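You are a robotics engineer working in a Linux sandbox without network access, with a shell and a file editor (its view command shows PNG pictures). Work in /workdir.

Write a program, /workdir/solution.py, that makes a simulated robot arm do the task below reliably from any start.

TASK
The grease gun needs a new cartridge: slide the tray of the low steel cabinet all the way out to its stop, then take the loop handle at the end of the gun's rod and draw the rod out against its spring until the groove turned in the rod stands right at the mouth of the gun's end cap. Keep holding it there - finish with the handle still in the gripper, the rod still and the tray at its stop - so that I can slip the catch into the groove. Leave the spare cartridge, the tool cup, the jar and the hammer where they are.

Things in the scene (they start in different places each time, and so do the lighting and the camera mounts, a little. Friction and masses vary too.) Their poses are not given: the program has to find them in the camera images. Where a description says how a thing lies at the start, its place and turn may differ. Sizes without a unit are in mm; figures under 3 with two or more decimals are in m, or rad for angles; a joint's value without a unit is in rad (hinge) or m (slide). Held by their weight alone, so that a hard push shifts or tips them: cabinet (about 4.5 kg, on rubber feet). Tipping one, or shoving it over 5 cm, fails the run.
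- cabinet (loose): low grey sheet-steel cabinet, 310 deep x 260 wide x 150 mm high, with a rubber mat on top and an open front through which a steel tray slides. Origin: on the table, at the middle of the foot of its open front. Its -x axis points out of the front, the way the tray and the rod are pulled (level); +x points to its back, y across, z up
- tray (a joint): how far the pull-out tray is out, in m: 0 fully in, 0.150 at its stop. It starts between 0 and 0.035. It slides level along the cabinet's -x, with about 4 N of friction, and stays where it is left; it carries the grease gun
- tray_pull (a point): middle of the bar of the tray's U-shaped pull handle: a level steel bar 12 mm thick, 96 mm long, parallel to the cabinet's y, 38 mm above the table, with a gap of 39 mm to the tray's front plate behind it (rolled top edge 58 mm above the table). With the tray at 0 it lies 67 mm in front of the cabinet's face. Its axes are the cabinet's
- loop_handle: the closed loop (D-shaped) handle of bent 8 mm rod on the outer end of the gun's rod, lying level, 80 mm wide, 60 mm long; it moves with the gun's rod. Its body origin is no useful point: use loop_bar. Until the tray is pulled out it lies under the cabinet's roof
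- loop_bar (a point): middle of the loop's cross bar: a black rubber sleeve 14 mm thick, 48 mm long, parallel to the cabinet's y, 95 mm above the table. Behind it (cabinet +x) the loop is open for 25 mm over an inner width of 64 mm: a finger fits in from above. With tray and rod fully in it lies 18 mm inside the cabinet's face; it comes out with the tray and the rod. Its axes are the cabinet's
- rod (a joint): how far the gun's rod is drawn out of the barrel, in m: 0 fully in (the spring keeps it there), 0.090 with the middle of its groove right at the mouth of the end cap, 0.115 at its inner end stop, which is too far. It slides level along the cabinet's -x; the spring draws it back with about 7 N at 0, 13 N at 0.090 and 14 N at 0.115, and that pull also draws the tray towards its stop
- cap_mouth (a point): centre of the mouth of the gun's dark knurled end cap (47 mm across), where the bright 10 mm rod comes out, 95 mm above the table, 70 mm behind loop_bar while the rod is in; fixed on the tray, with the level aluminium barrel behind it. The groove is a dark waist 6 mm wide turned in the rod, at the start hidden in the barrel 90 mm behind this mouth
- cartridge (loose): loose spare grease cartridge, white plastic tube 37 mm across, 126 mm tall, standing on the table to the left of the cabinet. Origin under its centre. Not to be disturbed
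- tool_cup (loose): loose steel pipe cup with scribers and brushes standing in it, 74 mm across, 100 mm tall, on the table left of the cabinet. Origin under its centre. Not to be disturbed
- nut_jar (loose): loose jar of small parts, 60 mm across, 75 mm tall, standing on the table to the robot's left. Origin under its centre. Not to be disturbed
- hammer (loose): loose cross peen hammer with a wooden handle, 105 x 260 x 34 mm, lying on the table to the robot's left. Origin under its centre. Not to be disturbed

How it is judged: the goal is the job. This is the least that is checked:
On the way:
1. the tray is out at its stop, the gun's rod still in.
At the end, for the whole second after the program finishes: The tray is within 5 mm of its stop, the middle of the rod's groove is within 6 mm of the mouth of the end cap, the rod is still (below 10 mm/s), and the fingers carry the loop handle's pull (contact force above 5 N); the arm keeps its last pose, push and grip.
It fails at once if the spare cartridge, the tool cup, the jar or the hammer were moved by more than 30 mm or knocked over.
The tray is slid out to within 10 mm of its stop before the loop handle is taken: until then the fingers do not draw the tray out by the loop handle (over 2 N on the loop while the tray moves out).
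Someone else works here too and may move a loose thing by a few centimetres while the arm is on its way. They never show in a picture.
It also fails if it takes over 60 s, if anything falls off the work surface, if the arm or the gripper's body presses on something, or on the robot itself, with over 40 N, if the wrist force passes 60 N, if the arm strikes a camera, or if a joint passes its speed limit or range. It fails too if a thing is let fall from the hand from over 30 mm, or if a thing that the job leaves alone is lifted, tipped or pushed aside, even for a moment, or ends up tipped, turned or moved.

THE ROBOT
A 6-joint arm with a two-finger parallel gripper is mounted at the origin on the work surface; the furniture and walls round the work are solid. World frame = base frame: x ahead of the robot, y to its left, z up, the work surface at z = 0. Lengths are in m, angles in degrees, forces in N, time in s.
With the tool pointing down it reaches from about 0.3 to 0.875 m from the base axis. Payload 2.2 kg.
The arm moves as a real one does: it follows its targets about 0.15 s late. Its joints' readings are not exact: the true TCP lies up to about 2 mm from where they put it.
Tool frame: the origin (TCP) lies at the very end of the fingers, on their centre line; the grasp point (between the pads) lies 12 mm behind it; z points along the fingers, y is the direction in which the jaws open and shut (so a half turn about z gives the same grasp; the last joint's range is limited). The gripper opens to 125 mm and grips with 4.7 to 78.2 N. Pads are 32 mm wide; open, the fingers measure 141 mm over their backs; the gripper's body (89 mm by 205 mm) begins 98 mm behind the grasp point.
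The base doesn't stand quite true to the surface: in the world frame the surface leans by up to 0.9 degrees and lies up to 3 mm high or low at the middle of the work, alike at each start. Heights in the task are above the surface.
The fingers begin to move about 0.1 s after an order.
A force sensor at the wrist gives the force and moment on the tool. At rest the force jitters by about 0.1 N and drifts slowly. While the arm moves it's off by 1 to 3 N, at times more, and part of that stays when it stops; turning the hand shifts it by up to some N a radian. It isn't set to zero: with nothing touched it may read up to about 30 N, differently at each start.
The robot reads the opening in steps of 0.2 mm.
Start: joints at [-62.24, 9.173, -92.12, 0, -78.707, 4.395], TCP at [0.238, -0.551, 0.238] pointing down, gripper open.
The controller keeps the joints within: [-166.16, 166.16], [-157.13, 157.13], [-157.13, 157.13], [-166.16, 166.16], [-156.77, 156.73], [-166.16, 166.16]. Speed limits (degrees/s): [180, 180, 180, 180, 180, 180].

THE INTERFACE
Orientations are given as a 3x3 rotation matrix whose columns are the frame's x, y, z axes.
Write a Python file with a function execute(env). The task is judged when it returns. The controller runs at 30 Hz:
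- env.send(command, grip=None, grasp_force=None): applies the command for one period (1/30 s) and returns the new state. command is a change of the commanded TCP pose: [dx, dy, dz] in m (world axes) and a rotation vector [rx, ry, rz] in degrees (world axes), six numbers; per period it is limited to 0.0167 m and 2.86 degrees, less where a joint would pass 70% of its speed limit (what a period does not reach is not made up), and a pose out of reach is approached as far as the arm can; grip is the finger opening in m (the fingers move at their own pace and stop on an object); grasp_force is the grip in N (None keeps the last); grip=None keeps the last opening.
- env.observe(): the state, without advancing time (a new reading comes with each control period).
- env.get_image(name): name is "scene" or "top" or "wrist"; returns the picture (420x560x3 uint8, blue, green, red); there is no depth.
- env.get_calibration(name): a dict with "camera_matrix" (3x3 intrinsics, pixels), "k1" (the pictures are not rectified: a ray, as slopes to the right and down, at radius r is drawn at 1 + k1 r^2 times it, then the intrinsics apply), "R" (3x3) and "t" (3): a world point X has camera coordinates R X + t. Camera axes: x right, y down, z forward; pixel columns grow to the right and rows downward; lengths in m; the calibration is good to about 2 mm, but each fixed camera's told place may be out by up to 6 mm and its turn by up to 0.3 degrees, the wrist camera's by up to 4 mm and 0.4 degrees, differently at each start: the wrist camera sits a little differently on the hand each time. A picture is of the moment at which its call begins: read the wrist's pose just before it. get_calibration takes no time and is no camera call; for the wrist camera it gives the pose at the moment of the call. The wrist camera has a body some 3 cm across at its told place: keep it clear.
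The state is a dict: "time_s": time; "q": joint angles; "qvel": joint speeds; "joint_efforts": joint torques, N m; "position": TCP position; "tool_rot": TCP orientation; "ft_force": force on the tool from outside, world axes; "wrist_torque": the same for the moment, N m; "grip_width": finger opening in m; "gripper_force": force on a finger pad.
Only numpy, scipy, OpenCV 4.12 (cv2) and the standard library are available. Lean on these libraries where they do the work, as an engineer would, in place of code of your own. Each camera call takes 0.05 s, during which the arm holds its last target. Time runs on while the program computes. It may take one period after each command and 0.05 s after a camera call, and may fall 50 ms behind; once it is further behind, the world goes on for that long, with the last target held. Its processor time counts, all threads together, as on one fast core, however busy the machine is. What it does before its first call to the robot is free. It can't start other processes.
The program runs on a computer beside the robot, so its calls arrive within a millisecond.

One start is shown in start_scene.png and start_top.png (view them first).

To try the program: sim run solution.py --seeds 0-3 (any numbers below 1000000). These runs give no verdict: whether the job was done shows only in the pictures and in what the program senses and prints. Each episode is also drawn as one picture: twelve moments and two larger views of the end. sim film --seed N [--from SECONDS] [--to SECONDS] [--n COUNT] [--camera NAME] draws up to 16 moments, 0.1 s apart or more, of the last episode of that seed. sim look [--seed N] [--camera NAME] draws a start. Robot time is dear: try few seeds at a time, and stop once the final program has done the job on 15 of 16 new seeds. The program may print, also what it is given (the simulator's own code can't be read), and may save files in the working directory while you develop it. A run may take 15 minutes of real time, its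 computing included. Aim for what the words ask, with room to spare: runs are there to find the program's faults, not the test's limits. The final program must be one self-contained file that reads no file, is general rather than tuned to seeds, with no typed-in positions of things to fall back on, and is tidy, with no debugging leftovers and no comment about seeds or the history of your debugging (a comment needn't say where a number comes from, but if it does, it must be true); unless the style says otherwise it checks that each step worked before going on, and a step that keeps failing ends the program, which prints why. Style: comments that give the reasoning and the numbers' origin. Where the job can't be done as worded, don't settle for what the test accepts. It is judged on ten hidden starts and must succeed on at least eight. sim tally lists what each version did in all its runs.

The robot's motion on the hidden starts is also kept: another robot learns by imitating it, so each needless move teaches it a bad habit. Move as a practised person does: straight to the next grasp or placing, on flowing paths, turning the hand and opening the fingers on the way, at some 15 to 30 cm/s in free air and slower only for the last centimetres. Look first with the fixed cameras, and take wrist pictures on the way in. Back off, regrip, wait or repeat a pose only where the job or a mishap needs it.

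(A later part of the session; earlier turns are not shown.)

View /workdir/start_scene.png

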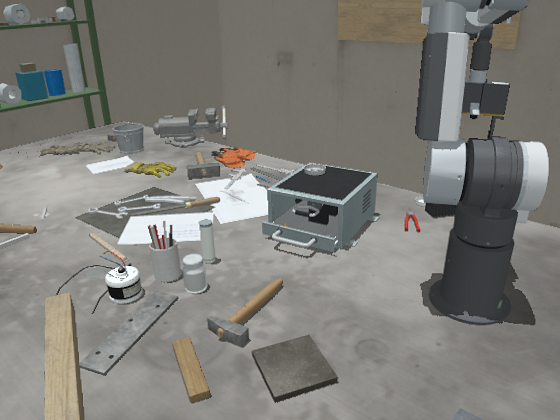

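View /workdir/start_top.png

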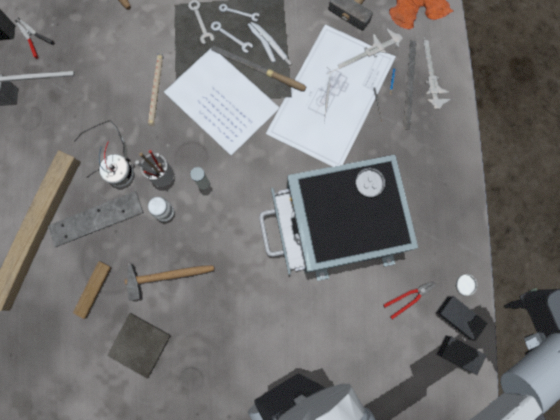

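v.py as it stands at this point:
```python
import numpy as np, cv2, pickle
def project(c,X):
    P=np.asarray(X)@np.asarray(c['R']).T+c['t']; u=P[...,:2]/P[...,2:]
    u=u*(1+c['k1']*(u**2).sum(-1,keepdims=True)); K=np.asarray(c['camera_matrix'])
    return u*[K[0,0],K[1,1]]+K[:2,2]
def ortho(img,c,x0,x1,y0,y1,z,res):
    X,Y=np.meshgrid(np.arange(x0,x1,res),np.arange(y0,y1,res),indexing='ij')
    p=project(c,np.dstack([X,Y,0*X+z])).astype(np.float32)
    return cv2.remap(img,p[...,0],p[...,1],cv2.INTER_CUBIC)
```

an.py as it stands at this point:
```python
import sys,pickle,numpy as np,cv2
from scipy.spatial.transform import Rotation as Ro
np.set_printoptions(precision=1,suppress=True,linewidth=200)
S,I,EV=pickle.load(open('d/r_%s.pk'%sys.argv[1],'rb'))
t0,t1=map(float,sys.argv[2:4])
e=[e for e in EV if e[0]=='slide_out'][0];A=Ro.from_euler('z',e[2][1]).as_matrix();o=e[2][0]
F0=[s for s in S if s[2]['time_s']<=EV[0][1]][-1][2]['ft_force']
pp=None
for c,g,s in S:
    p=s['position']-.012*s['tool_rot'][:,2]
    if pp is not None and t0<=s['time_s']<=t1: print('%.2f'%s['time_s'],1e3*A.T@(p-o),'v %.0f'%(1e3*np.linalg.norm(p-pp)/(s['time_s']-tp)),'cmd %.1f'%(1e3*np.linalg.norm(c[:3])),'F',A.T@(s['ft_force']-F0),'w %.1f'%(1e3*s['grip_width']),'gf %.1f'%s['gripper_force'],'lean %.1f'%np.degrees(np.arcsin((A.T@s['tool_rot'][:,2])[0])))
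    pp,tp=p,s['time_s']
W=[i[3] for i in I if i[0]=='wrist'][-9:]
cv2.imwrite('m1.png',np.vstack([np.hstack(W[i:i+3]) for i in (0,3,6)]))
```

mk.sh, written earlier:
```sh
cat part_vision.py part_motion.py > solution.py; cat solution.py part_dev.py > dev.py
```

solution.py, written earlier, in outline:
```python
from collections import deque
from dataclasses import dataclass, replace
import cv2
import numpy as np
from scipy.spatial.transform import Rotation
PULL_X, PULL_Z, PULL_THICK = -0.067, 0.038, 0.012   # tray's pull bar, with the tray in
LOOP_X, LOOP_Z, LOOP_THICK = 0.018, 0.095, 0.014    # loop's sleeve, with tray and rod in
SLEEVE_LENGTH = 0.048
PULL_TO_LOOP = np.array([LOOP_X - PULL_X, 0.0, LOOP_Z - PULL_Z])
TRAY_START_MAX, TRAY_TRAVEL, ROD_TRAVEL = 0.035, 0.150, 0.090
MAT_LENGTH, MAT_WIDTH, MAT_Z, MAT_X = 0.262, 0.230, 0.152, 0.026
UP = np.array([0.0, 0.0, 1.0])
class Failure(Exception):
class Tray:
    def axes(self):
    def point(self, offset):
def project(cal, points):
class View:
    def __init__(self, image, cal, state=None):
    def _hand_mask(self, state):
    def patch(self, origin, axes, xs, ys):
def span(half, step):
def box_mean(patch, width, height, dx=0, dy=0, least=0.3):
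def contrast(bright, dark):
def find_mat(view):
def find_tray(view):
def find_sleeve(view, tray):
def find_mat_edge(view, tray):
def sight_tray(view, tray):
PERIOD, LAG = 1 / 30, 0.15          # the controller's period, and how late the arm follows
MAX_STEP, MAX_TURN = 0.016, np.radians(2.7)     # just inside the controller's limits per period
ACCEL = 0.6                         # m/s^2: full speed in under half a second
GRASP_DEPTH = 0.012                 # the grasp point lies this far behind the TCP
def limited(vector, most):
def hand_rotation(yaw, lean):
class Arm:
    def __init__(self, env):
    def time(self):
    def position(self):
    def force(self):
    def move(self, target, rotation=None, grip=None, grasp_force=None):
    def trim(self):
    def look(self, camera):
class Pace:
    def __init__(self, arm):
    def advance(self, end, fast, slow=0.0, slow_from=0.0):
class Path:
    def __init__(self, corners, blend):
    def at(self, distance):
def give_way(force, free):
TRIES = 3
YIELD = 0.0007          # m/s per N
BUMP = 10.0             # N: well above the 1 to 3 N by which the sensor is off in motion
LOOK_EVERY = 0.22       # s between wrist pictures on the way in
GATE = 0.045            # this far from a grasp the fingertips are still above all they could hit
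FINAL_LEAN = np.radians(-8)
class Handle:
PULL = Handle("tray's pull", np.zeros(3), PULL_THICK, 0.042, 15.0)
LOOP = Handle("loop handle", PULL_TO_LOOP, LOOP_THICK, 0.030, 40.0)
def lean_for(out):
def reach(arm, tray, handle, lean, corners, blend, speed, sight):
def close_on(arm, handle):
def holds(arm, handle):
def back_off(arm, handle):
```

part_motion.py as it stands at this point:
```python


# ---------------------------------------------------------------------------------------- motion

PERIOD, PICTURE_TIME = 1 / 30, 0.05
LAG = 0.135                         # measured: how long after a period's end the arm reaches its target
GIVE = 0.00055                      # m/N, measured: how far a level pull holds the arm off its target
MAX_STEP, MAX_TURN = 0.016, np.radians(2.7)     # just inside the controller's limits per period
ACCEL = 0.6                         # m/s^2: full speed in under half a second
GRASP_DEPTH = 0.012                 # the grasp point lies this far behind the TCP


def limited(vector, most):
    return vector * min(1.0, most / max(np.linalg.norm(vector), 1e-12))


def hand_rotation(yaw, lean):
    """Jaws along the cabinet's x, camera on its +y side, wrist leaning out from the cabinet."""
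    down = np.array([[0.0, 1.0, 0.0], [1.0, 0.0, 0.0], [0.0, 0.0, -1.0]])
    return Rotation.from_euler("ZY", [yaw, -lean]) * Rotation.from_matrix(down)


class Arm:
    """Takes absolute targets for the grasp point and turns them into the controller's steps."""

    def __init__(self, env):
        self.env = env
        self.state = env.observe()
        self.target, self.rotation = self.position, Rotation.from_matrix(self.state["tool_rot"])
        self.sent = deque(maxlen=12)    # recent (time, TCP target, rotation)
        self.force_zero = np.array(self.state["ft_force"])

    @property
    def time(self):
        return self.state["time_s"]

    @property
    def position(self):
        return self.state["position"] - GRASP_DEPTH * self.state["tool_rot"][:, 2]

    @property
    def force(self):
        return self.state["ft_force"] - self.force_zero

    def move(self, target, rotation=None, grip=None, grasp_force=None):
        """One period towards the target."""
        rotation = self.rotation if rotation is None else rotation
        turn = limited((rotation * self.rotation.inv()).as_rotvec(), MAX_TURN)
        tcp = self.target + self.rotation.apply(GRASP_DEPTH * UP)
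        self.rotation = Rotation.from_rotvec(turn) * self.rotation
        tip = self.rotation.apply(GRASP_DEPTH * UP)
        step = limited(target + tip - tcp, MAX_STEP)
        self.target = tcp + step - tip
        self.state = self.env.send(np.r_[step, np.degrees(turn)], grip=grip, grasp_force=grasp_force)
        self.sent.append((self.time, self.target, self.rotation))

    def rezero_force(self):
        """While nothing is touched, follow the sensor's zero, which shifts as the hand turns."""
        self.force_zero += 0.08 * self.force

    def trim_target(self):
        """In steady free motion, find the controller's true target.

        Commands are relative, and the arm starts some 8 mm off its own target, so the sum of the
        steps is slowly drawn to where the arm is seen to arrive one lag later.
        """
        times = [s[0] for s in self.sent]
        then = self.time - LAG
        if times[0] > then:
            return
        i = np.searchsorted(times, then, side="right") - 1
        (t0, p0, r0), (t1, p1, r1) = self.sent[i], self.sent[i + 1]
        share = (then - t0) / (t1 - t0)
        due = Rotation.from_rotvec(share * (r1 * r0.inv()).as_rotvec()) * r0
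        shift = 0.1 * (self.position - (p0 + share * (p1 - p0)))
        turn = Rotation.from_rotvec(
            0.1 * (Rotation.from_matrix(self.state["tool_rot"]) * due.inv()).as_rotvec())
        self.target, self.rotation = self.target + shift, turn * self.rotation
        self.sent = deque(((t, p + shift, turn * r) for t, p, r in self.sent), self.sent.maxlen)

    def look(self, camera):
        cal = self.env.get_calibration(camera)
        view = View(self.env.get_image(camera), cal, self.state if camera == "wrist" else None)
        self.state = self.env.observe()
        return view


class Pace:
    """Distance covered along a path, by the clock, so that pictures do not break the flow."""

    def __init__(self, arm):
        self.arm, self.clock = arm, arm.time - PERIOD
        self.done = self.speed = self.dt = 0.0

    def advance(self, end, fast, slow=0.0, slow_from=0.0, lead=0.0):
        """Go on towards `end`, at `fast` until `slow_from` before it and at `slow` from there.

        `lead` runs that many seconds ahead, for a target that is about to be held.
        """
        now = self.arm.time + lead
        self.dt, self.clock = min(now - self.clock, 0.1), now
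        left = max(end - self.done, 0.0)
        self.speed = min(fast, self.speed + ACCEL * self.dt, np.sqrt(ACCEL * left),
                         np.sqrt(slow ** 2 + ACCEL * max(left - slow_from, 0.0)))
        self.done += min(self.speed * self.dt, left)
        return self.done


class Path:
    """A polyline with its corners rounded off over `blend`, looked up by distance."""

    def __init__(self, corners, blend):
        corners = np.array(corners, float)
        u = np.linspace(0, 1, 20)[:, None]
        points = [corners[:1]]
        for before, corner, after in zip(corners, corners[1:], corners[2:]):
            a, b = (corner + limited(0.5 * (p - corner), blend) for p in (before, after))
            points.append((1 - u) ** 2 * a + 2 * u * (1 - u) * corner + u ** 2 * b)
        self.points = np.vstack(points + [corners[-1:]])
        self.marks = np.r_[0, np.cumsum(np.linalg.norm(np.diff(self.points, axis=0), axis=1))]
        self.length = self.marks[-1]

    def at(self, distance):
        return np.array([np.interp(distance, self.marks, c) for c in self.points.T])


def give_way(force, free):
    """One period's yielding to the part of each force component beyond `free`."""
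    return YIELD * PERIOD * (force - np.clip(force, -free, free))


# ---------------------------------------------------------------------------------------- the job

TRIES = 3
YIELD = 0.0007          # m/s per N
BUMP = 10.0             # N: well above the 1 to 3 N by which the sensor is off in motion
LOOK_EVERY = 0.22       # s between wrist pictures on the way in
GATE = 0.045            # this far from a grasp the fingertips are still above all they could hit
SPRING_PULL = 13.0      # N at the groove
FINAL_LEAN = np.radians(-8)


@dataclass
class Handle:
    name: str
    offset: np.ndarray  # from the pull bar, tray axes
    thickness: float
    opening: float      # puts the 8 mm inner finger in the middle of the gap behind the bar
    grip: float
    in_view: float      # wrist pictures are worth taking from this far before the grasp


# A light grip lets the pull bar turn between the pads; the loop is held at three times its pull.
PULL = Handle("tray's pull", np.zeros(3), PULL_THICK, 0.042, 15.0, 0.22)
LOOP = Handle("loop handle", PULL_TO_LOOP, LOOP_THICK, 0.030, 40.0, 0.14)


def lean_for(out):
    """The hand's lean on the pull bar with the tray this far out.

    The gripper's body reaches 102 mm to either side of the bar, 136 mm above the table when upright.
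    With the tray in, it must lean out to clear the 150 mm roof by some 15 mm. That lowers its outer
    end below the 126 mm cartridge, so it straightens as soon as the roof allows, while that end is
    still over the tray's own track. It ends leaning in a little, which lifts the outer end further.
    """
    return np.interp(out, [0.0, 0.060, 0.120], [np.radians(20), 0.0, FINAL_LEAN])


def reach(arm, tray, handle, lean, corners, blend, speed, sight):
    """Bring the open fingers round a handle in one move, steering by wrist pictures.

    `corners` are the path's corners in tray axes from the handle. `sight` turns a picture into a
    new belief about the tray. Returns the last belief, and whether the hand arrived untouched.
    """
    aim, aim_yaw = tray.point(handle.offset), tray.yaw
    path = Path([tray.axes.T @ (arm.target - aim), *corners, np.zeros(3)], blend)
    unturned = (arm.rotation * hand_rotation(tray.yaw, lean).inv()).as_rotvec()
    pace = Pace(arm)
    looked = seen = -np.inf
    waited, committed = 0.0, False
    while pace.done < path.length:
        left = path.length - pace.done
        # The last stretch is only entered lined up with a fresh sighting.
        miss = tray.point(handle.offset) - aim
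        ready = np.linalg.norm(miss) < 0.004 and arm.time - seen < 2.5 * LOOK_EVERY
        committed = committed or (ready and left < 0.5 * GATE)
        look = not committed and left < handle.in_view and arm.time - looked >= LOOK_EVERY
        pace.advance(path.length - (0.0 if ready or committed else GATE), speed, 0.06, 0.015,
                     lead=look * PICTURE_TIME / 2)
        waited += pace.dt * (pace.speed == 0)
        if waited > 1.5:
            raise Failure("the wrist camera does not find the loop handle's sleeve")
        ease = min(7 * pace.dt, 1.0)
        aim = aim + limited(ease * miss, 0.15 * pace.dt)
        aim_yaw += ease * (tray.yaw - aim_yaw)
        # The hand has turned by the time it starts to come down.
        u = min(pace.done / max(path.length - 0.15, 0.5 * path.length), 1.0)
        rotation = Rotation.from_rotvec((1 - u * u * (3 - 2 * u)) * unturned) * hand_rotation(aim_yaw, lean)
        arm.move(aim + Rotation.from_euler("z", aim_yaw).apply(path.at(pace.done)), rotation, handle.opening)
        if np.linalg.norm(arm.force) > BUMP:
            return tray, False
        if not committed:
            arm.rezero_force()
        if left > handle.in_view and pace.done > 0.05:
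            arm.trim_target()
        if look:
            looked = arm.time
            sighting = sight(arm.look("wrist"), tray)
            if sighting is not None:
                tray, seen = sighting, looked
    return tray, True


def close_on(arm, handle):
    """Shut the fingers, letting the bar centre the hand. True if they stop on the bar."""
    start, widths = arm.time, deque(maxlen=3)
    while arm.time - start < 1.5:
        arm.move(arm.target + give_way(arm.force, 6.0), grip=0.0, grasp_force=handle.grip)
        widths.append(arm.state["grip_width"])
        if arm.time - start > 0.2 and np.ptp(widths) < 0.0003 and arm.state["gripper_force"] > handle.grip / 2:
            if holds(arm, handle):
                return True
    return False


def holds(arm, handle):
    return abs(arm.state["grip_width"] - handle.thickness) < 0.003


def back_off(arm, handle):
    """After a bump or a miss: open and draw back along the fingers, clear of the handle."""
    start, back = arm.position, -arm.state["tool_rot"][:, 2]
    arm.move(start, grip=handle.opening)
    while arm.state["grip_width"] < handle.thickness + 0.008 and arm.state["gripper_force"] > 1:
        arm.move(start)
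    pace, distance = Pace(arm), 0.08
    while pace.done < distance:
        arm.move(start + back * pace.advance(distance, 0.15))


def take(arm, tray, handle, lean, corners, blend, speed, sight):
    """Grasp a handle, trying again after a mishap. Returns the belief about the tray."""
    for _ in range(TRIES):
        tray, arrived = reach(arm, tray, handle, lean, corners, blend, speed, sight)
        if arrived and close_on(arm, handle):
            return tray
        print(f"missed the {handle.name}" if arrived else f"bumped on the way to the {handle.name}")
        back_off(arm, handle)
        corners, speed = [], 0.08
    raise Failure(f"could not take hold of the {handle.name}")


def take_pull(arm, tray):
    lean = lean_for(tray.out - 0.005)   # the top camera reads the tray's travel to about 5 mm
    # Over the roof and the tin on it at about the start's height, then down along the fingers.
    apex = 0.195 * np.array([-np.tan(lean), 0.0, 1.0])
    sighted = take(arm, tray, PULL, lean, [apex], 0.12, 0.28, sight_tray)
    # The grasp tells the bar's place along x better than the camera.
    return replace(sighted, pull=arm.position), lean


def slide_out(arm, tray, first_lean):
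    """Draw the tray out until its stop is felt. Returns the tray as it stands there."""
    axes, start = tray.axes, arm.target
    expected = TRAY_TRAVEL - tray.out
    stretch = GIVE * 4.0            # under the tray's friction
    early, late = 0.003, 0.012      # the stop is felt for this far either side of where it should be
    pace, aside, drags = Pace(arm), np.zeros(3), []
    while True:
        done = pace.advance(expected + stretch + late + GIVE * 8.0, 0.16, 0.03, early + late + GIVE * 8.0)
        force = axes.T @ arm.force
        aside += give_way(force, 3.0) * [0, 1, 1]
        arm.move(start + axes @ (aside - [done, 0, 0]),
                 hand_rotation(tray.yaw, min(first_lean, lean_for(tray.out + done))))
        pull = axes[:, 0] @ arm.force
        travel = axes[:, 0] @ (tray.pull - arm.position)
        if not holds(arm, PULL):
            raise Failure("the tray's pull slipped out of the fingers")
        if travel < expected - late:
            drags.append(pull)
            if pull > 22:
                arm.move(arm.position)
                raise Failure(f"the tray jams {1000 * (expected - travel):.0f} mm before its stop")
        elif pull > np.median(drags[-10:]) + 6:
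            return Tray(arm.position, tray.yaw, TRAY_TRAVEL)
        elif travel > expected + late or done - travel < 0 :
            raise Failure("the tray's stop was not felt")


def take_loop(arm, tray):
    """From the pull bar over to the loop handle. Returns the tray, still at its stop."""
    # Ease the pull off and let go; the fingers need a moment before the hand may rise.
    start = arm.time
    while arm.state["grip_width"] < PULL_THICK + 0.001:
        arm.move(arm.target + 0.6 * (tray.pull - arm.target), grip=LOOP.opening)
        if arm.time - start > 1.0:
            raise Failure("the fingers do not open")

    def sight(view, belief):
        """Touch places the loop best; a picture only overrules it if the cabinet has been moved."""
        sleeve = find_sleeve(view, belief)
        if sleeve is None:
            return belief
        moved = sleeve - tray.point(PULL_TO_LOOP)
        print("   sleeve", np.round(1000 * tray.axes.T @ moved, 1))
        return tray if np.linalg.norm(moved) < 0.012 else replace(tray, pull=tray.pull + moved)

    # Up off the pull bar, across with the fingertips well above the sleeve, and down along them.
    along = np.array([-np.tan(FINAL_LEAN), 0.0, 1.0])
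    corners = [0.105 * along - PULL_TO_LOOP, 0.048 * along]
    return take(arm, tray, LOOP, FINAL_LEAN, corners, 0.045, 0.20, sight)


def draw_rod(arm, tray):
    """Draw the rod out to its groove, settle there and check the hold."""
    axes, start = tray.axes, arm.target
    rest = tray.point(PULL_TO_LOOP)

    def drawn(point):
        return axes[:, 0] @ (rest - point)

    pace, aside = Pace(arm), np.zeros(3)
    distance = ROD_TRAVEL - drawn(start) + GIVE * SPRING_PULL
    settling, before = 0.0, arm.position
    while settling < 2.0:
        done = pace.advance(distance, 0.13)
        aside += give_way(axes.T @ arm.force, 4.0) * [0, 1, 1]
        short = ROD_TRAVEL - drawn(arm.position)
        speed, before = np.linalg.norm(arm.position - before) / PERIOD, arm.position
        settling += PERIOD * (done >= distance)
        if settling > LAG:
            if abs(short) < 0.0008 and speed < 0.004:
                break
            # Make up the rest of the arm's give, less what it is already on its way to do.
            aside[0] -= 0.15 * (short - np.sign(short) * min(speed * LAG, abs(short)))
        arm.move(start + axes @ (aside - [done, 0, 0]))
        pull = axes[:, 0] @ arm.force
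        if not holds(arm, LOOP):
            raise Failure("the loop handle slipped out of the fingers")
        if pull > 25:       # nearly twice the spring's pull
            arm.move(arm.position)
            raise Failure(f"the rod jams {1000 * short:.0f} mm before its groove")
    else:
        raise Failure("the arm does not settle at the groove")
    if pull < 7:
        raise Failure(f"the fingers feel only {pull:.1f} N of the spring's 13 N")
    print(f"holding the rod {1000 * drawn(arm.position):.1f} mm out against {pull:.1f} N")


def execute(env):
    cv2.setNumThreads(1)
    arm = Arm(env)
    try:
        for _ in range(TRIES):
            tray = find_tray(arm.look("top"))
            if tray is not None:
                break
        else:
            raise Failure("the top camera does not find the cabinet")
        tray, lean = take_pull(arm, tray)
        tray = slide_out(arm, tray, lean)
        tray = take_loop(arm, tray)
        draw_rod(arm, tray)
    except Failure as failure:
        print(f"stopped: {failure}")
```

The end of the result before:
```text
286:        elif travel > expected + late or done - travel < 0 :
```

```bash
cd /workdir; python3 - <<'E'
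s=open('part_motion.py').read()
a=s.index("def slide_out");b=s.index("def take_loop")
s=s[:a]+'''def slide_out(arm, tray, first_lean):
    """Draw the tray out until its stop is felt. Returns the tray as it stands there."""
    axes, start = tray.axes, arm.target
    expected = TRAY_TRAVEL - tray.out
    window = 0.012                  # the stop must be felt within this of where it was seen to be
    overrun = window + GIVE * 15.0  # with the arm's give, so that a stop at the far end is felt too
    pace, aside, drags = Pace(arm), np.zeros(3), []
    deadline = arm.time + 5.0
    while arm.time < deadline:
        # The target slows to a creep at the expected stop; the arm itself is then some mm short of it.
        done = pace.advance(expected + overrun, 0.16, 0.03, overrun)
        aside += give_way(axes.T @ arm.force, 3.0) * [0, 1, 1]
        arm.move(start + axes @ (aside - [done, 0, 0]),
                 hand_rotation(tray.yaw, min(first_lean, lean_for(tray.out + done))))
        pull = axes[:, 0] @ arm.force
        short = expected - axes[:, 0] @ (tray.pull - arm.position)
        if not holds(arm, PULL):
            raise Failure("the tray's pull slipped out of the fingers")
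        if short > window:
            drags.append(pull)
            if pull > 22:           # five times the tray's friction, and too little to drag the cabinet
                arm.move(arm.position)
                raise Failure(f"the tray jams {1000 * short:.0f} mm before its stop")
        elif pull > np.median(drags) + 6:
            return Tray(arm.position, tray.yaw, TRAY_TRAVEL)
        elif short < -window:
            break
    raise Failure("the tray's stop was not felt")


'''+s[b:]
open('part_motion.py','w').write(s)
E
sh mk.sh; sim run dev.py --seeds 2
```

```text
seed 2: ran (26.98 s)
  peaks (forces smoothed over 0.04 s; joint_speed as a share of its limit): {'wrist_N': 14.58, 'joint_speed': 0.29}; upsets: ['cabinet was moved 19 mm at 3.0 s']
  printed:
    reach 4.08 [ 0.6742 -0.0423  0.038 ] -10.55 out 0.0161 tgt-pos [ 1.1 -1.9 -5.2] F [ 0.5  0.6 -0.3] w 0.042
    take_pull 4.42 [ 0.6763 -0.0413  0.0383] -10.55 out 0.0161 tgt-pos [ 1.3 -1.8 -0.3] F [-5.7 -1.3 -4.1] w 0.0116
    slide_out 5.88 [0.6999 0.0919 0.0382] -10.55 out 0.15 tgt-pos [-8.4 -0.7 -0.2] F [11.6 -1.7  3.3] w 0.0116
       sleeve [ 1.  -1.8  0. ]
       sleeve [ 1.5 -0.3  0. ]
       sleeve [1.  8.4 0. ]
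    reach 7.57 [0.6999 0.0919 0.0382] -10.55 out 0.15 tgt-pos [-1.3 -1.2 -5.1] F [-0.1 -0.2 -0.2] w 0.0299
    take_loop 7.83 [0.6999 0.0919 0.0382] -10.55 out 0.15 tgt-pos [ 0.  -1.  -0.8] F [ 0.2 -1.2 -0.5] w 0.0134
    holding the rod 89.2 mm out against 13.1 N
    end 9.2
    after 1s 89.6 [13.2 -0.2  0.5]
    tilted 91.3
    0.093 93.0 13.203726832077086
    0.09 89.9 11.939596579044748
    0.088 87.9 11.61732713699909
    0.086 85.9 11.76732723519482
    0.084 83.9 11.491638831114726
    0.08 79.9 11.461835289513896
    0.04 39.4 9.037931750206964
    0.005 4.4 6.856325823055986
    -0.0 0.1 6.14445785558878
    key 6742
seed 2 drawn, picture: /workdir/pics/film_6_2.png
1 run
```

```bash
cd /workdir; cat > gr2.py <<'E'
import sys,pickle,numpy as np,cv2
from v import project
from scipy.spatial.transform import Rotation as Ro
T=[]
S,I,EV=pickle.load(open('d/r_6742.pk','rb'))
for (n,s,c,im),k in zip(I[-9:],'93 90 88 86 84 80 40 5 0'.split()):
    e=[e for e in EV if e[0]=='slide_out'][0];A=Ro.from_euler('z',e[2][1]).as_matrix()
    o=e[2][0]+A@[.155,0,.057]
    Y,X=np.meshgrid(np.arange(.02,-.02,-.0001),np.arange(-.03,.02,.0001),indexing='ij')
    p=project(c,o+X[...,None]*A[:,0]+Y[...,None]*A[:,1]).astype(np.float32)
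    z=cv2.remap(im,p[...,0],p[...,1],cv2.INTER_CUBIC);z=(255*(z/255.)**.6).astype(np.uint8)
    for x in range(0,500,50):z[:10,x]=(0,0,255)
    cv2.putText(z,k,(5,390),0,.7,(0,255,255),2);T.append(z)
cv2.imwrite('m2.png',np.vstack([np.hstack(T[i:i+3]) for i in range(0,len(T),3)]))
W=[i[3] for i in I if i[0]=='wrist'][:9]
cv2.imwrite('m1.png',np.vstack([np.hstack(W[i:i+3]) for i in (0,3,6)]))
E
python3 gr2.py; python3 an.py 6742 2.2 9.4 | awk 'NR%2==0 || NR<50'; python3 gr2.py
```

View /workdir/m2.png

View /workdir/m1.png

```text
2.22 [ 259.2 -108.7  197.8] v 280 cmd 9.3 F [-1.2 -0.5 -0.8] w 42.0 gf 0.0 lean 12.5
2.25 [ 250.9 -104.5  197.7] v 279 cmd 9.3 F [ 0.8 -1.4  0.7] w 42.0 gf 0.0 lean 12.7
2.28 [ 242.6 -100.2  197.5] v 281 cmd 9.3 F [-0.2  1.5  0.1] w 42.0 gf 0.0 lean 13.0
2.32 [234.3 -96.  197.4] v 280 cmd 9.3 F [-0.7  0.  -0.3] w 42.0 gf 0.0 lean 13.2
2.35 [225.9 -91.7 197.2] v 281 cmd 9.3 F [-1.4 -0.5  0.6] w 42.0 gf 0.0 lean 13.5
2.38 [217.6 -87.5 197.1] v 281 cmd 9.3 F [ 0.3 -2.3  0.3] w 42.0 gf 0.0 lean 13.7
2.42 [209.3 -83.3 196.9] v 278 cmd 9.3 F [-1.2 -2.3  0.6] w 42.0 gf 0.0 lean 13.9
2.45 [201.  -79.  196.7] v 281 cmd 9.4 F [-0.1 -1.3  0.2] w 42.0 gf 0.0 lean 14.1
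2.48 [192.7 -74.8 196.6] v 282 cmd 9.3 F [-0.1 -1.   0.7] w 42.0 gf 0.0 lean 14.3
2.52 [184.4 -70.5 196.3] v 279 cmd 9.3 F [ 0.1 -0.5  1.5] w 42.0 gf 0.0 lean 14.5
2.55 [176.1 -66.1 196.1] v 282 cmd 9.3 F [ 0.2 -1.7  1.6] w 42.0 gf 0.0 lean 14.7
2.58 [167.7 -61.8 195.6] v 284 cmd 9.3 F [-1.1 -1.   1.2] w 42.0 gf 0.0 lean 14.9
2.62 [159.4 -57.4 195. ] v 281 cmd 9.3 F [-1.3 -1.1  1.1] w 42.0 gf 0.0 lean 15.0
2.65 [151.2 -52.9 193.9] v 283 cmd 16.0 F [-1.1 -0.8  0.1] w 42.0 gf 0.0 lean 15.1
2.73 [130.2 -40.7 188.8] v 298 cmd 14.4 F [-3.7  2.8 -0.5] w 42.0 gf 0.0 lean 15.4
2.77 [122.9 -37.6 185.4] v 260 cmd 8.6 F [-4.6  0.4 -1.3] w 42.0 gf 0.0 lean 15.5
2.80 [117.2 -35.5 181.8] v 212 cmd 9.0 F [-0.4 -3.6 -0.3] w 42.0 gf 0.0 lean 15.6
2.83 [111.6 -31.7 177.4] v 242 cmd 9.1 F [-1.7 -1.7  1.1] w 42.0 gf 0.0 lean 15.7
2.87 [106.2 -27.9 171.8] v 259 cmd 9.2 F [-1.9 -0.3  2.5] w 42.0 gf 0.0 lean 15.8
2.90 [101.6 -25.2 164.8] v 264 cmd 9.3 F [-3.2 -1.6  1.3] w 42.0 gf 0.0 lean 15.8
2.93 [ 97.9 -22.9 156.9] v 269 cmd 16.0 F [-3.8 -0.9  1.1] w 42.0 gf 0.0 lean 15.8
3.02 [ 94.1 -18.3 134.5] v 278 cmd 15.1 F [-1.8  1.5 -0.6] w 42.0 gf 0.0 lean 15.9
3.05 [ 94.4 -17.9 126. ] v 258 cmd 8.0 F [ 0.4  0.1 -0.6] w 42.0 gf 0.0 lean 15.9
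3.08 [ 94.9 -17.4 118.2] v 234 cmd 7.7 F [-1.  -0.8 -0.2] w 42.0 gf 0.0 lean 15.9
3.12 [ 95.4 -16.5 110.6] v 230 cmd 7.3 F [-2.1  0.1  0.7] w 42.0 gf 0.0 lean 15.9
3.15 [ 96.4 -16.1 102.8] v 236 cmd 7.0 F [-1.5  0.8  1.4] w 42.0 gf 0.0 lean 15.9
3.18 [ 98.4 -16.2  94.9] v 244 cmd 6.6 F [-0.7  0.   0.4] w 42.0 gf 0.0 lean 15.9
3.22 [100.7 -16.6  87.3] v 240 cmd 11.0 F [ 0.9 -0.5 -0.7] w 42.0 gf 0.0 lean 15.9
3.30 [106.  -16.8  69.4] v 224 cmd 8.8 F [ 0.6  0.9 -0.4] w 42.0 gf 0.0 lean 16.0
3.33 [108.  -17.7  63.3] v 195 cmd 3.4 F [ 0.5 -1.  -1.5] w 42.0 gf 0.0 lean 16.0
3.37 [109.8 -17.5  58.5] v 151 cmd 3.0 F [ 0.  -4.3 -1.3] w 42.0 gf 0.0 lean 16.0
3.40 [111.7 -14.8  55.1] v 144 cmd 2.4 F [-1.6 -1.  -0.5] w 42.0 gf 0.0 lean 16.0
3.43 [114.2 -11.7  52.5] v 142 cmd 1.9 F [-1.4 -1.  -0. ] w 42.0 gf 0.0 lean 16.0
3.47 [116.7  -8.9  50.3] v 131 cmd 2.3 F [ 0.  -1.2  0.2] w 42.0 gf 0.0 lean 16.1
3.50 [118.8  -6.5  48.3] v 110 cmd 5.8 F [ 0.  -0.2  0.3] w 42.0 gf 0.0 lean 16.1
3.58 [121.7  -1.6  43.7] v 89 cmd 7.7 F [-0.9  0.7  1. ] w 42.0 gf 0.0 lean 16.0
3.62 [122.9  -0.6  41.4] v 83 cmd 3.9 F [ 0.2 -0.8  1.1] w 42.0 gf 0.0 lean 16.0
3.65 [124.1   0.2  38.9] v 87 cmd 3.5 F [ 0.5 -0.8  0.8] w 42.0 gf 0.0 lean 16.0
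3.68 [125.1   1.4  36. ] v 98 cmd 3.2 F [ 0.6 -0.6  1.6] w 42.0 gf 0.0 lean 16.0
3.72 [126.2   2.3  32.8] v 105 cmd 2.8 F [-0.2  0.4  1.3] w 42.0 gf 0.0 lean 15.9
3.75 [127.5   2.5  29.4] v 109 cmd 2.5 F [-0.7 -0.5  1.3] w 42.0 gf 0.0 lean 16.0
3.78 [128.9   2.1  25.8] v 118 cmd 2.1 F [-1.  -1.5  0.9] w 42.0 gf 0.0 lean 16.0
3.82 [130.1   1.5  22.3] v 113 cmd 2.0 F [-0.8 -0.8  0.6] w 42.0 gf 0.0 lean 16.0
3.85 [131.1   0.9  19.1] v 102 cmd 2.0 F [-0.3 -1.4  1. ] w 42.0 gf 0.0 lean 16.0
3.88 [132.    0.6  16.3] v 89 cmd 2.0 F [-0.9 -1.4  0.4] w 42.0 gf 0.0 lean 16.0
3.92 [132.8   0.6  14. ] v 71 cmd 2.0 F [-1.  -1.   0.2] w 42.0 gf 0.0 lean 16.0
3.95 [133.3   0.8  12.1] v 61 cmd 1.9 F [-0.9 -0.2  0.5] w 42.0 gf 0.0 lean 16.0
3.98 [133.9   1.1  10.2] v 58 cmd 1.5 F [-1.4 -0.1  0.2] w 42.0 gf 0.0 lean 16.0
4.02 [134.4   1.3   8.5] v 55 cmd 1.1 F [-0.9 -0.3 -0.1] w 42.0 gf 0.0 lean 16.0
4.05 [134.9   1.3   6.7] v 56 cmd 0.7 F [-0.3  0.7 -0.2] w 42.0 gf 0.0 lean 16.0
4.12 [135.9   1.    3.5] v 47 cmd 0.0 F [-0.  -0.8  0.3] w 42.0 gf 0.0 lean 16.0
4.18 [136.6   0.5   1.5] v 26 cmd 0.0 F [-0.4 -1.6  0. ] w 42.0 gf 0.0 lean 16.0
4.25 [136.7   0.7   1. ] v 6 cmd 0.0 F [-0.6 -0.7  0.1] w 32.7 gf 0.0 lean 16.0
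4.32 [135.5   1.2   0.7] v 36 cmd 0.0 F [-9.2 -1.7 -3.8] w 16.5 gf 1.1 lean 15.8
4.38 [135.    1.1   0.1] v 9 cmd 0.0 F [-2.9 -0.3 -1.5] w 11.6 gf 15.0 lean 15.9
4.45 [135.9   1.1   0.2] v 20 cmd 1.0 F [-3.  -0.5 -1.9] w 11.6 gf 15.0 lean 15.9
4.52 [135.9   1.1   0.1] v 1 cmd 2.1 F [-0.9  0.3  1.1] w 11.6 gf 15.0 lean 15.7
4.58 [135.9   1.1   0.1] v 1 cmd 3.6 F [ 1.6  1.  -0.5] w 11.6 gf 15.0 lean 14.8
4.65 [135.    1.    0.2] v 24 cmd 5.0 F [ 7.1  2.5 -0.1] w 11.6 gf 15.0 lean 13.6
4.72 [130.1   1.    0.2] v 90 cmd 5.7 F [7.8 3.  2.1] w 11.6 gf 15.0 lean 11.6
4.78 [121.5   0.9   0.4] v 139 cmd 5.7 F [5.  1.7 1. ] w 11.6 gf 15.0 lean 8.7
4.85 [111.7   0.8   0.5] v 147 cmd 5.5 F [3.2 0.9 0.1] w 11.6 gf 15.0 lean 5.5
4.92 [103.1   0.7   0.6] v 121 cmd 5.5 F [5.8 0.8 1.2] w 11.6 gf 15.0 lean 2.6
4.98 [95.   0.6  0.6] v 129 cmd 5.5 F [8.5 0.7 1.8] w 11.6 gf 15.0 lean 0.6
5.05 [84.3  0.6  0.6] v 168 cmd 5.5 F [ 6.6 -0.6  4.3] w 11.6 gf 15.0 lean -1.1
5.12 [72.4  0.4  0.6] v 178 cmd 5.5 F [5.3 0.6 2.8] w 11.6 gf 15.0 lean -2.8
5.18 [61.8  0.4  0.6] v 150 cmd 5.1 F [5.  0.3 0.9] w 11.6 gf 15.0 lean -4.4
5.25 [52.3  0.3  0.6] v 141 cmd 4.3 F [4.1 0.4 2.7] w 11.6 gf 15.0 lean -5.7
5.32 [43.5  0.2  0.5] v 130 cmd 3.6 F [ 5.1 -0.4  1.5] w 11.6 gf 15.0 lean -6.5
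5.38 [34.6  0.2  0.4] v 134 cmd 2.9 F [ 4.2 -1.1  2.3] w 11.6 gf 15.0 lean -7.0
5.45 [26.1  0.1  0.3] v 125 cmd 2.2 F [ 4.3 -0.8  2.2] w 11.6 gf 15.0 lean -7.2
5.52 [18.7  0.1  0.2] v 108 cmd 1.4 F [ 4.6 -2.   3.2] w 11.6 gf 15.0 lean -7.4
5.58 [12.1  0.   0.1] v 94 cmd 1.0 F [ 2.7 -2.3  2.5] w 11.6 gf 15.0 lean -7.5
5.65 [ 6.8 -0.   0.1] v 72 cmd 1.0 F [ 2.5 -1.3  1.1] w 11.6 gf 15.0 lean -7.6
5.72 [ 3.4 -0.   0.1] v 45 cmd 1.0 F [ 3.5 -0.7  1.7] w 11.6 gf 15.0 lean -7.7
5.78 [ 0.9 -0.   0. ] v 34 cmd 1.0 F [ 4.  -1.5  1.7] w 11.6 gf 15.0 lean -7.7
5.85 [ 0. -0.  0.] v 2 cmd 1.0 F [10.6 -1.7  2.4] w 11.6 gf 15.0 lean -7.5
5.92 [-0. -0. -0.] v 2 cmd 5.1 F [13.4 -3.2  4.6] w 11.6 gf 15.0 lean -7.4
5.98 [-0.1  0.  -0.1] v 1 cmd 0.8 F [13.3 -3.4  4.9] w 11.6 gf 15.0 lean -7.4
6.05 [-3.9  1.4  0.1] v 82 cmd 0.7 F [-1.3  0.5  1.3] w 21.1 gf 0.0 lean -7.9
6.12 [-5.1  0.7  0.4] v 19 cmd 2.0 F [-1.1 -2.5  0.9] w 27.8 gf 0.0 lean -8.0
6.18 [-3.1  1.4  1.1] v 36 cmd 3.3 F [-0.6 -0.2 -0.2] w 29.6 gf 0.0 lean -8.0
6.25 [-1.4  0.4  4.2] v 61 cmd 4.7 F [ 0.4 -0.7  0. ] w 29.9 gf 0.0 lean -7.9
6.32 [-0.1 -0.1 10. ] v 102 cmd 6.0 F [-0.7 -1.2 -0.3] w 29.9 gf 0.0 lean -7.9
6.38 [ 1.8  0.2 18.9] v 149 cmd 6.7 F [-0.6 -1.2 -1.4] w 29.9 gf 0.0 lean -7.8
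6.45 [ 3.6  0.9 30.7] v 188 cmd 6.7 F [-0.6  0.4  1. ] w 29.9 gf 0.0 lean -7.8
6.52 [ 5.4  1.9 44.1] v 206 cmd 6.6 F [0.3 0.3 0.7] w 29.9 gf 0.0 lean -7.9
6.63 [ 9.7  2.1 67.9] v 207 cmd 11.6 F [ 1.  -2.6  0.9] w 29.9 gf 0.0 lean -7.9
6.70 [13.1  3.1 80. ] v 181 cmd 6.7 F [-2.7  1.   0.4] w 29.9 gf 0.0 lean -8.0
6.77 [19.6  1.8 90. ] v 185 cmd 6.7 F [-2.8  0.1  1. ] w 29.9 gf 0.0 lean -7.9
6.83 [29.9  2.3 98.5] v 203 cmd 11.6 F [-1.3  0.3  2.1] w 29.9 gf 0.0 lean -7.9
6.95 [ 52.9   4.4 106.3] v 210 cmd 5.6 F [0.9 0.3 2.9] w 29.9 gf 0.0 lean -7.9
7.02 [ 64.6   3.5 105.2] v 176 cmd 4.9 F [-1.1  0.2  1.7] w 29.9 gf 0.0 lean -7.8
7.08 [ 76.6   1.8 101.2] v 193 cmd 4.2 F [ 0.4 -1.2  2.3] w 29.9 gf 0.0 lean -7.7
7.20 [87.9  1.7 90.4] v 123 cmd 5.7 F [1.1 0.8 1.4] w 29.9 gf 0.0 lean -7.8
7.27 [88.8  0.5 83. ] v 110 cmd 2.2 F [ 1.2 -1.   1.7] w 29.9 gf 0.0 lean -7.8
7.33 [88.   0.3 76.6] v 93 cmd 2.0 F [-1.  -1.1  0. ] w 29.9 gf 0.0 lean -7.8
7.40 [88.   0.4 71.5] v 72 cmd 2.0 F [-0.1 -0.9  0.2] w 29.9 gf 0.0 lean -7.8
7.47 [87.8  0.9 67.4] v 59 cmd 1.7 F [ 0.2 -0.3  0.8] w 29.9 gf 0.0 lean -7.8
7.53 [86.7  1.2 63.9] v 56 cmd 0.9 F [-0.3 -0.2  1.2] w 29.9 gf 0.0 lean -7.8
7.60 [86.   1.  60.5] v 49 cmd 0.0 F [-0.3 -0.3  0.9] w 29.9 gf 0.0 lean -7.8
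7.67 [85.7  0.7 58.3] v 30 cmd 0.0 F [-0.5 -0.5  0.3] w 29.9 gf 0.0 lean -7.8
7.73 [85.5  0.8 57.6] v 7 cmd 0.0 F [-0.2 -0.8  0.2] w 20.7 gf 0.0 lean -7.8
7.80 [84.8  1.  57.8] v 10 cmd 0.1 F [ 0.2 -1.   0.8] w 13.4 gf 40.0 lean -7.9
7.87 [84.8  1.  57.8] v 1 cmd 0.7 F [-1.7 -1.7  1.7] w 13.4 gf 40.0 lean -7.9
7.93 [84.8  1.  57.8] v 1 cmd 2.0 F [ 0.6 -1.5  1.5] w 13.4 gf 40.0 lean -7.9
8.00 [84.8  1.  57.7] v 1 cmd 3.3 F [ 3.2 -1.5  3.3] w 13.4 gf 40.0 lean -7.8
8.07 [84.   1.  57.6] v 18 cmd 4.3 F [ 8.7 -1.8  6.5] w 13.4 gf 40.0 lean -7.5
8.13 [80.   1.  57.3] v 76 cmd 4.3 F [10.2 -1.1  5.5] w 13.4 gf 40.0 lean -7.4
8.20 [72.6  0.9 57. ] v 118 cmd 4.3 F [10.1 -0.5  4.6] w 13.4 gf 40.0 lean -7.4
8.27 [64.5  0.9 56.9] v 120 cmd 4.3 F [ 9.9 -1.1  3.4] w 13.4 gf 40.0 lean -7.4
8.33 [56.3  0.8 56.7] v 124 cmd 4.3 F [10.5 -0.6  4. ] w 13.4 gf 40.0 lean -7.4
8.40 [48.   0.7 56.5] v 126 cmd 4.3 F [10.8  0.3  2.9] w 13.4 gf 40.0 lean -7.3
8.47 [39.7  0.7 56.3] v 125 cmd 4.3 F [12.4  1.2  2.7] w 13.4 gf 40.0 lean -7.3
8.53 [31.4  0.7 56.1] v 124 cmd 3.9 F [11.4  0.9  2.6] w 13.4 gf 40.0 lean -7.3
8.60 [23.1  0.6 55.9] v 124 cmd 3.2 F [12.2  0.8  1.1] w 13.4 gf 40.0 lean -7.2
8.67 [15.5  0.5 55.7] v 112 cmd 2.5 F [11.8  0.5  1.6] w 13.4 gf 40.0 lean -7.2
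8.73 [ 8.8  0.5 55.6] v 94 cmd 1.7 F [12.6  1.5  0.4] w 13.4 gf 40.0 lean -7.2
8.80 [ 3.5  0.4 55.5] v 75 cmd 1.0 F [12.6  0.4  2.2] w 13.4 gf 40.0 lean -7.2
8.87 [-0.4  0.4 55.4] v 54 cmd 0.0 F [12.5  0.1  2. ] w 13.4 gf 40.0 lean -7.2
8.93 [-2.9  0.4 55.3] v 31 cmd 0.0 F [12.1  0.2  1.4] w 13.4 gf 40.0 lean -7.2
9.00 [-3.9  0.4 55.4] v 10 cmd 0.0 F [12.4 -0.2  1.7] w 13.4 gf 40.0 lean -7.2
9.07 [-4.1  0.4 55.4] v 2 cmd 0.1 F [12.8  0.   1.7] w 13.4 gf 40.0 lean -7.2
9.13 [-4.1  0.4 55.3] v 1 cmd 0.1 F [12.7 -0.1  1.6] w 13.4 gf 40.0 lean -7.2
9.20 [-4.2  0.4 55.3] v 2 cmd 0.1 F [12.6 -0.2  1.5] w 13.4 gf 40.0 lean -7.2
9.27 [-4.3  0.4 55.3] v 3 cmd 0.0 F [12.8 -0.2  1.6] w 13.4 gf 40.0 lean -7.2
9.33 [-4.5  0.4 55.3] v 2 cmd 0.0 F [12.7 -0.2  1.6] w 13.4 gf 40.0 lean -7.2
9.40 [-4.5  0.4 55.3] v 1 cmd 0.0 F [12.6 -0.2  1.8] w 13.4 gf 40.0 lean -7.2
```

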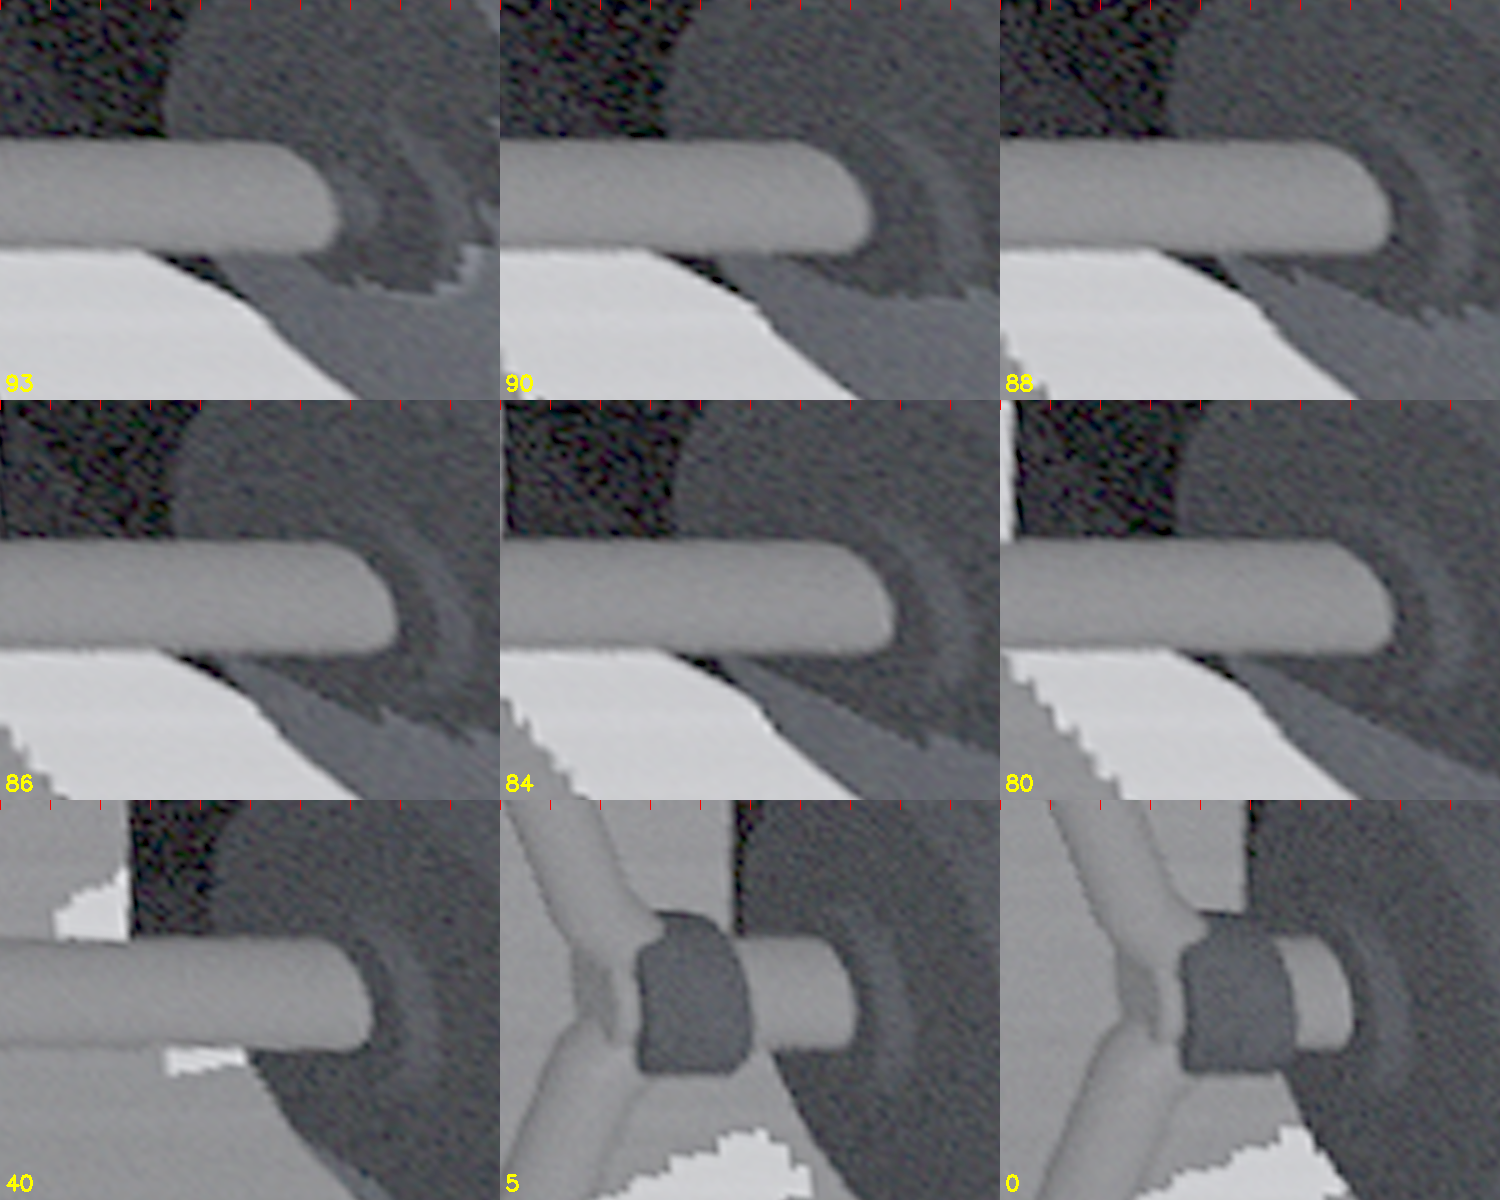

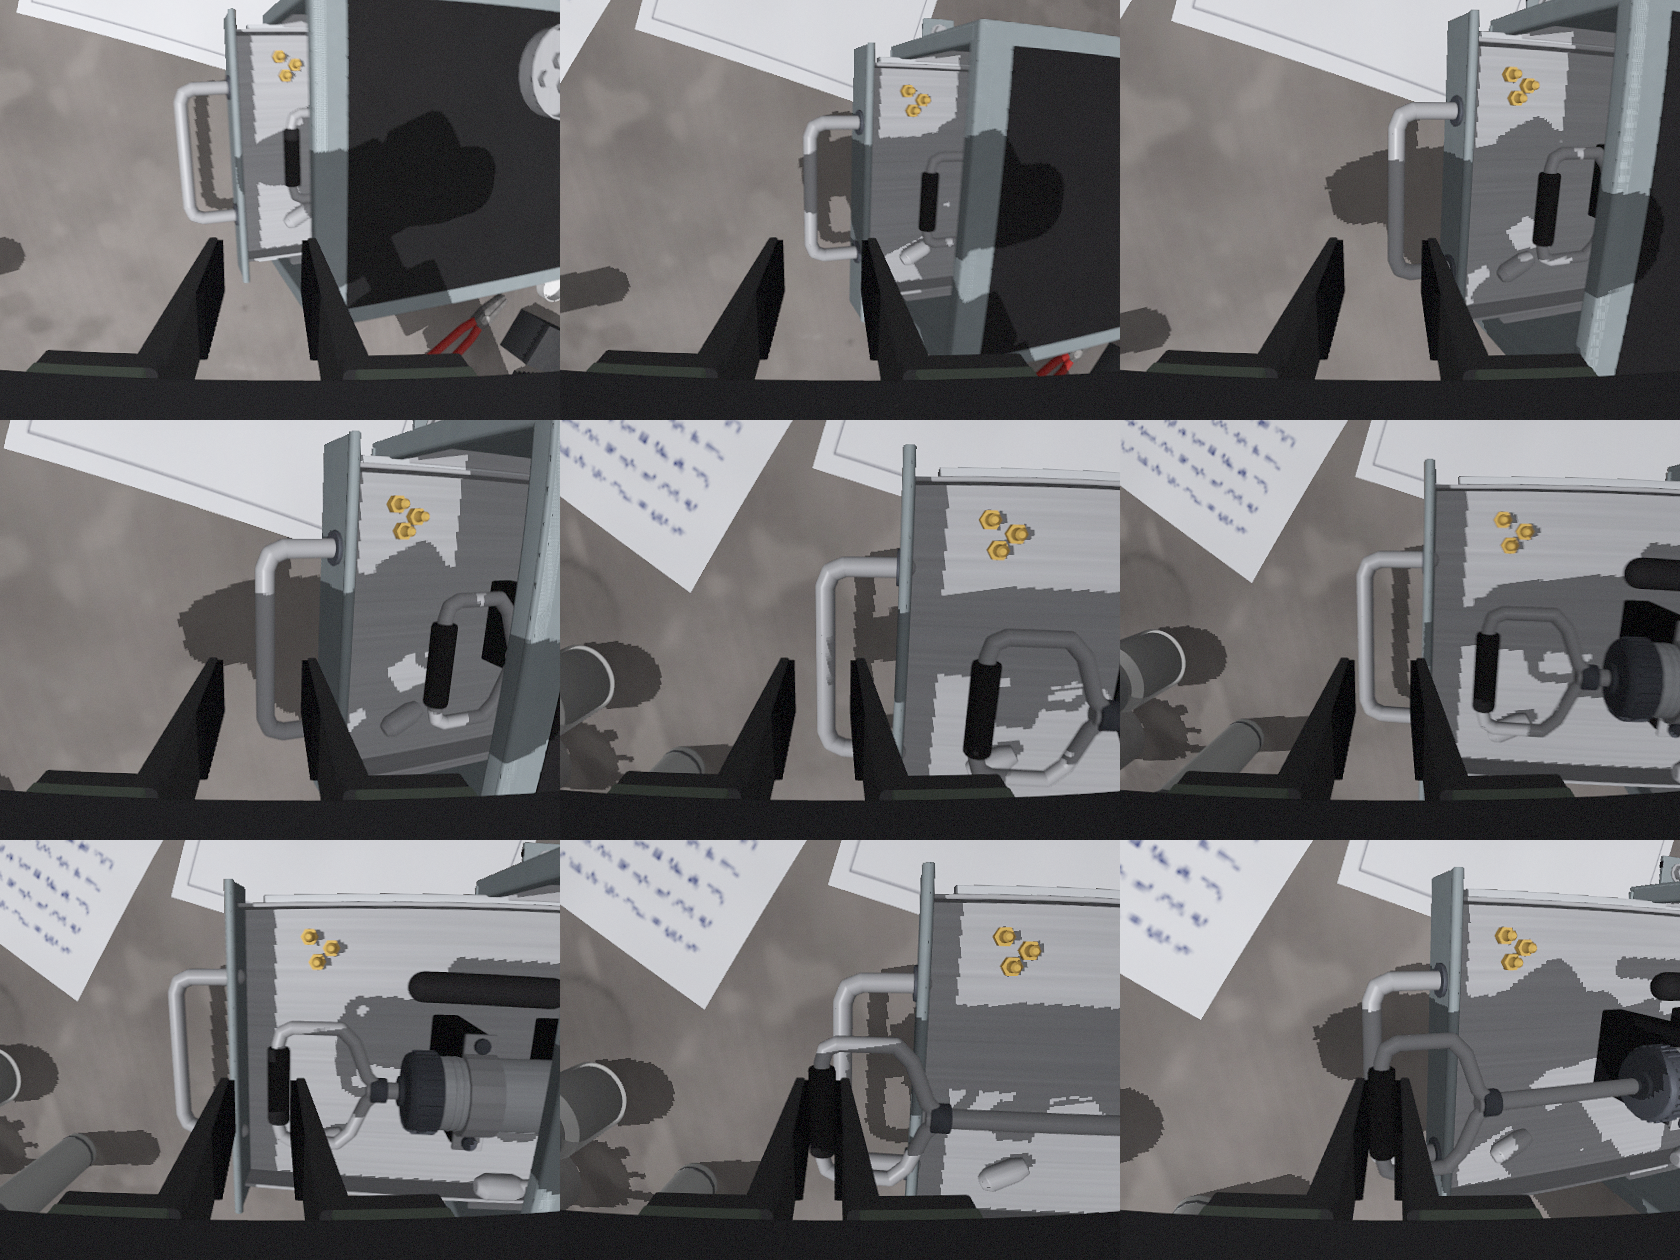

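```bash
cd /workdir; cat > t3.py <<'E'
from solution import *
import pickle
T=[]
for k,i in(('6742',6),('5630',-8),('6742',5)):
    S,I,EV=pickle.load(open('d/r_%s.pk'%k,'rb'));W=[i for i in I if i[0]=='wrist']
    n,s,c,im=W[i];tr=Tray(*[e for e in EV if e[0]=='slide_out'][0][2]);v=View(im,c,s)
    r=find_sleeve(v,tr);print(s['time_s'],r is not None and tr.axes.T@(r-tr.point(PULL_TO_LOOP)))
    p=np.nan_to_num(v.patch(tr.point(PULL_TO_LOOP),tr.axes,span(.05,.0002),span(.06,.0002)),nan=255);p[300,::3]=255;p[::3,250]=255;T.append(p)
cv2.imwrite('m1.png',np.hstack(T).astype(np.uint8))
E
python3 t3.py
```

View /workdir/m1.png

```text
7.1167 [0.001      0.00836257 0.        ]
6.2 [0.00347984 0.008      0.        ]
6.8333 [ 0.00146775 -0.00030114  0.        ]
```

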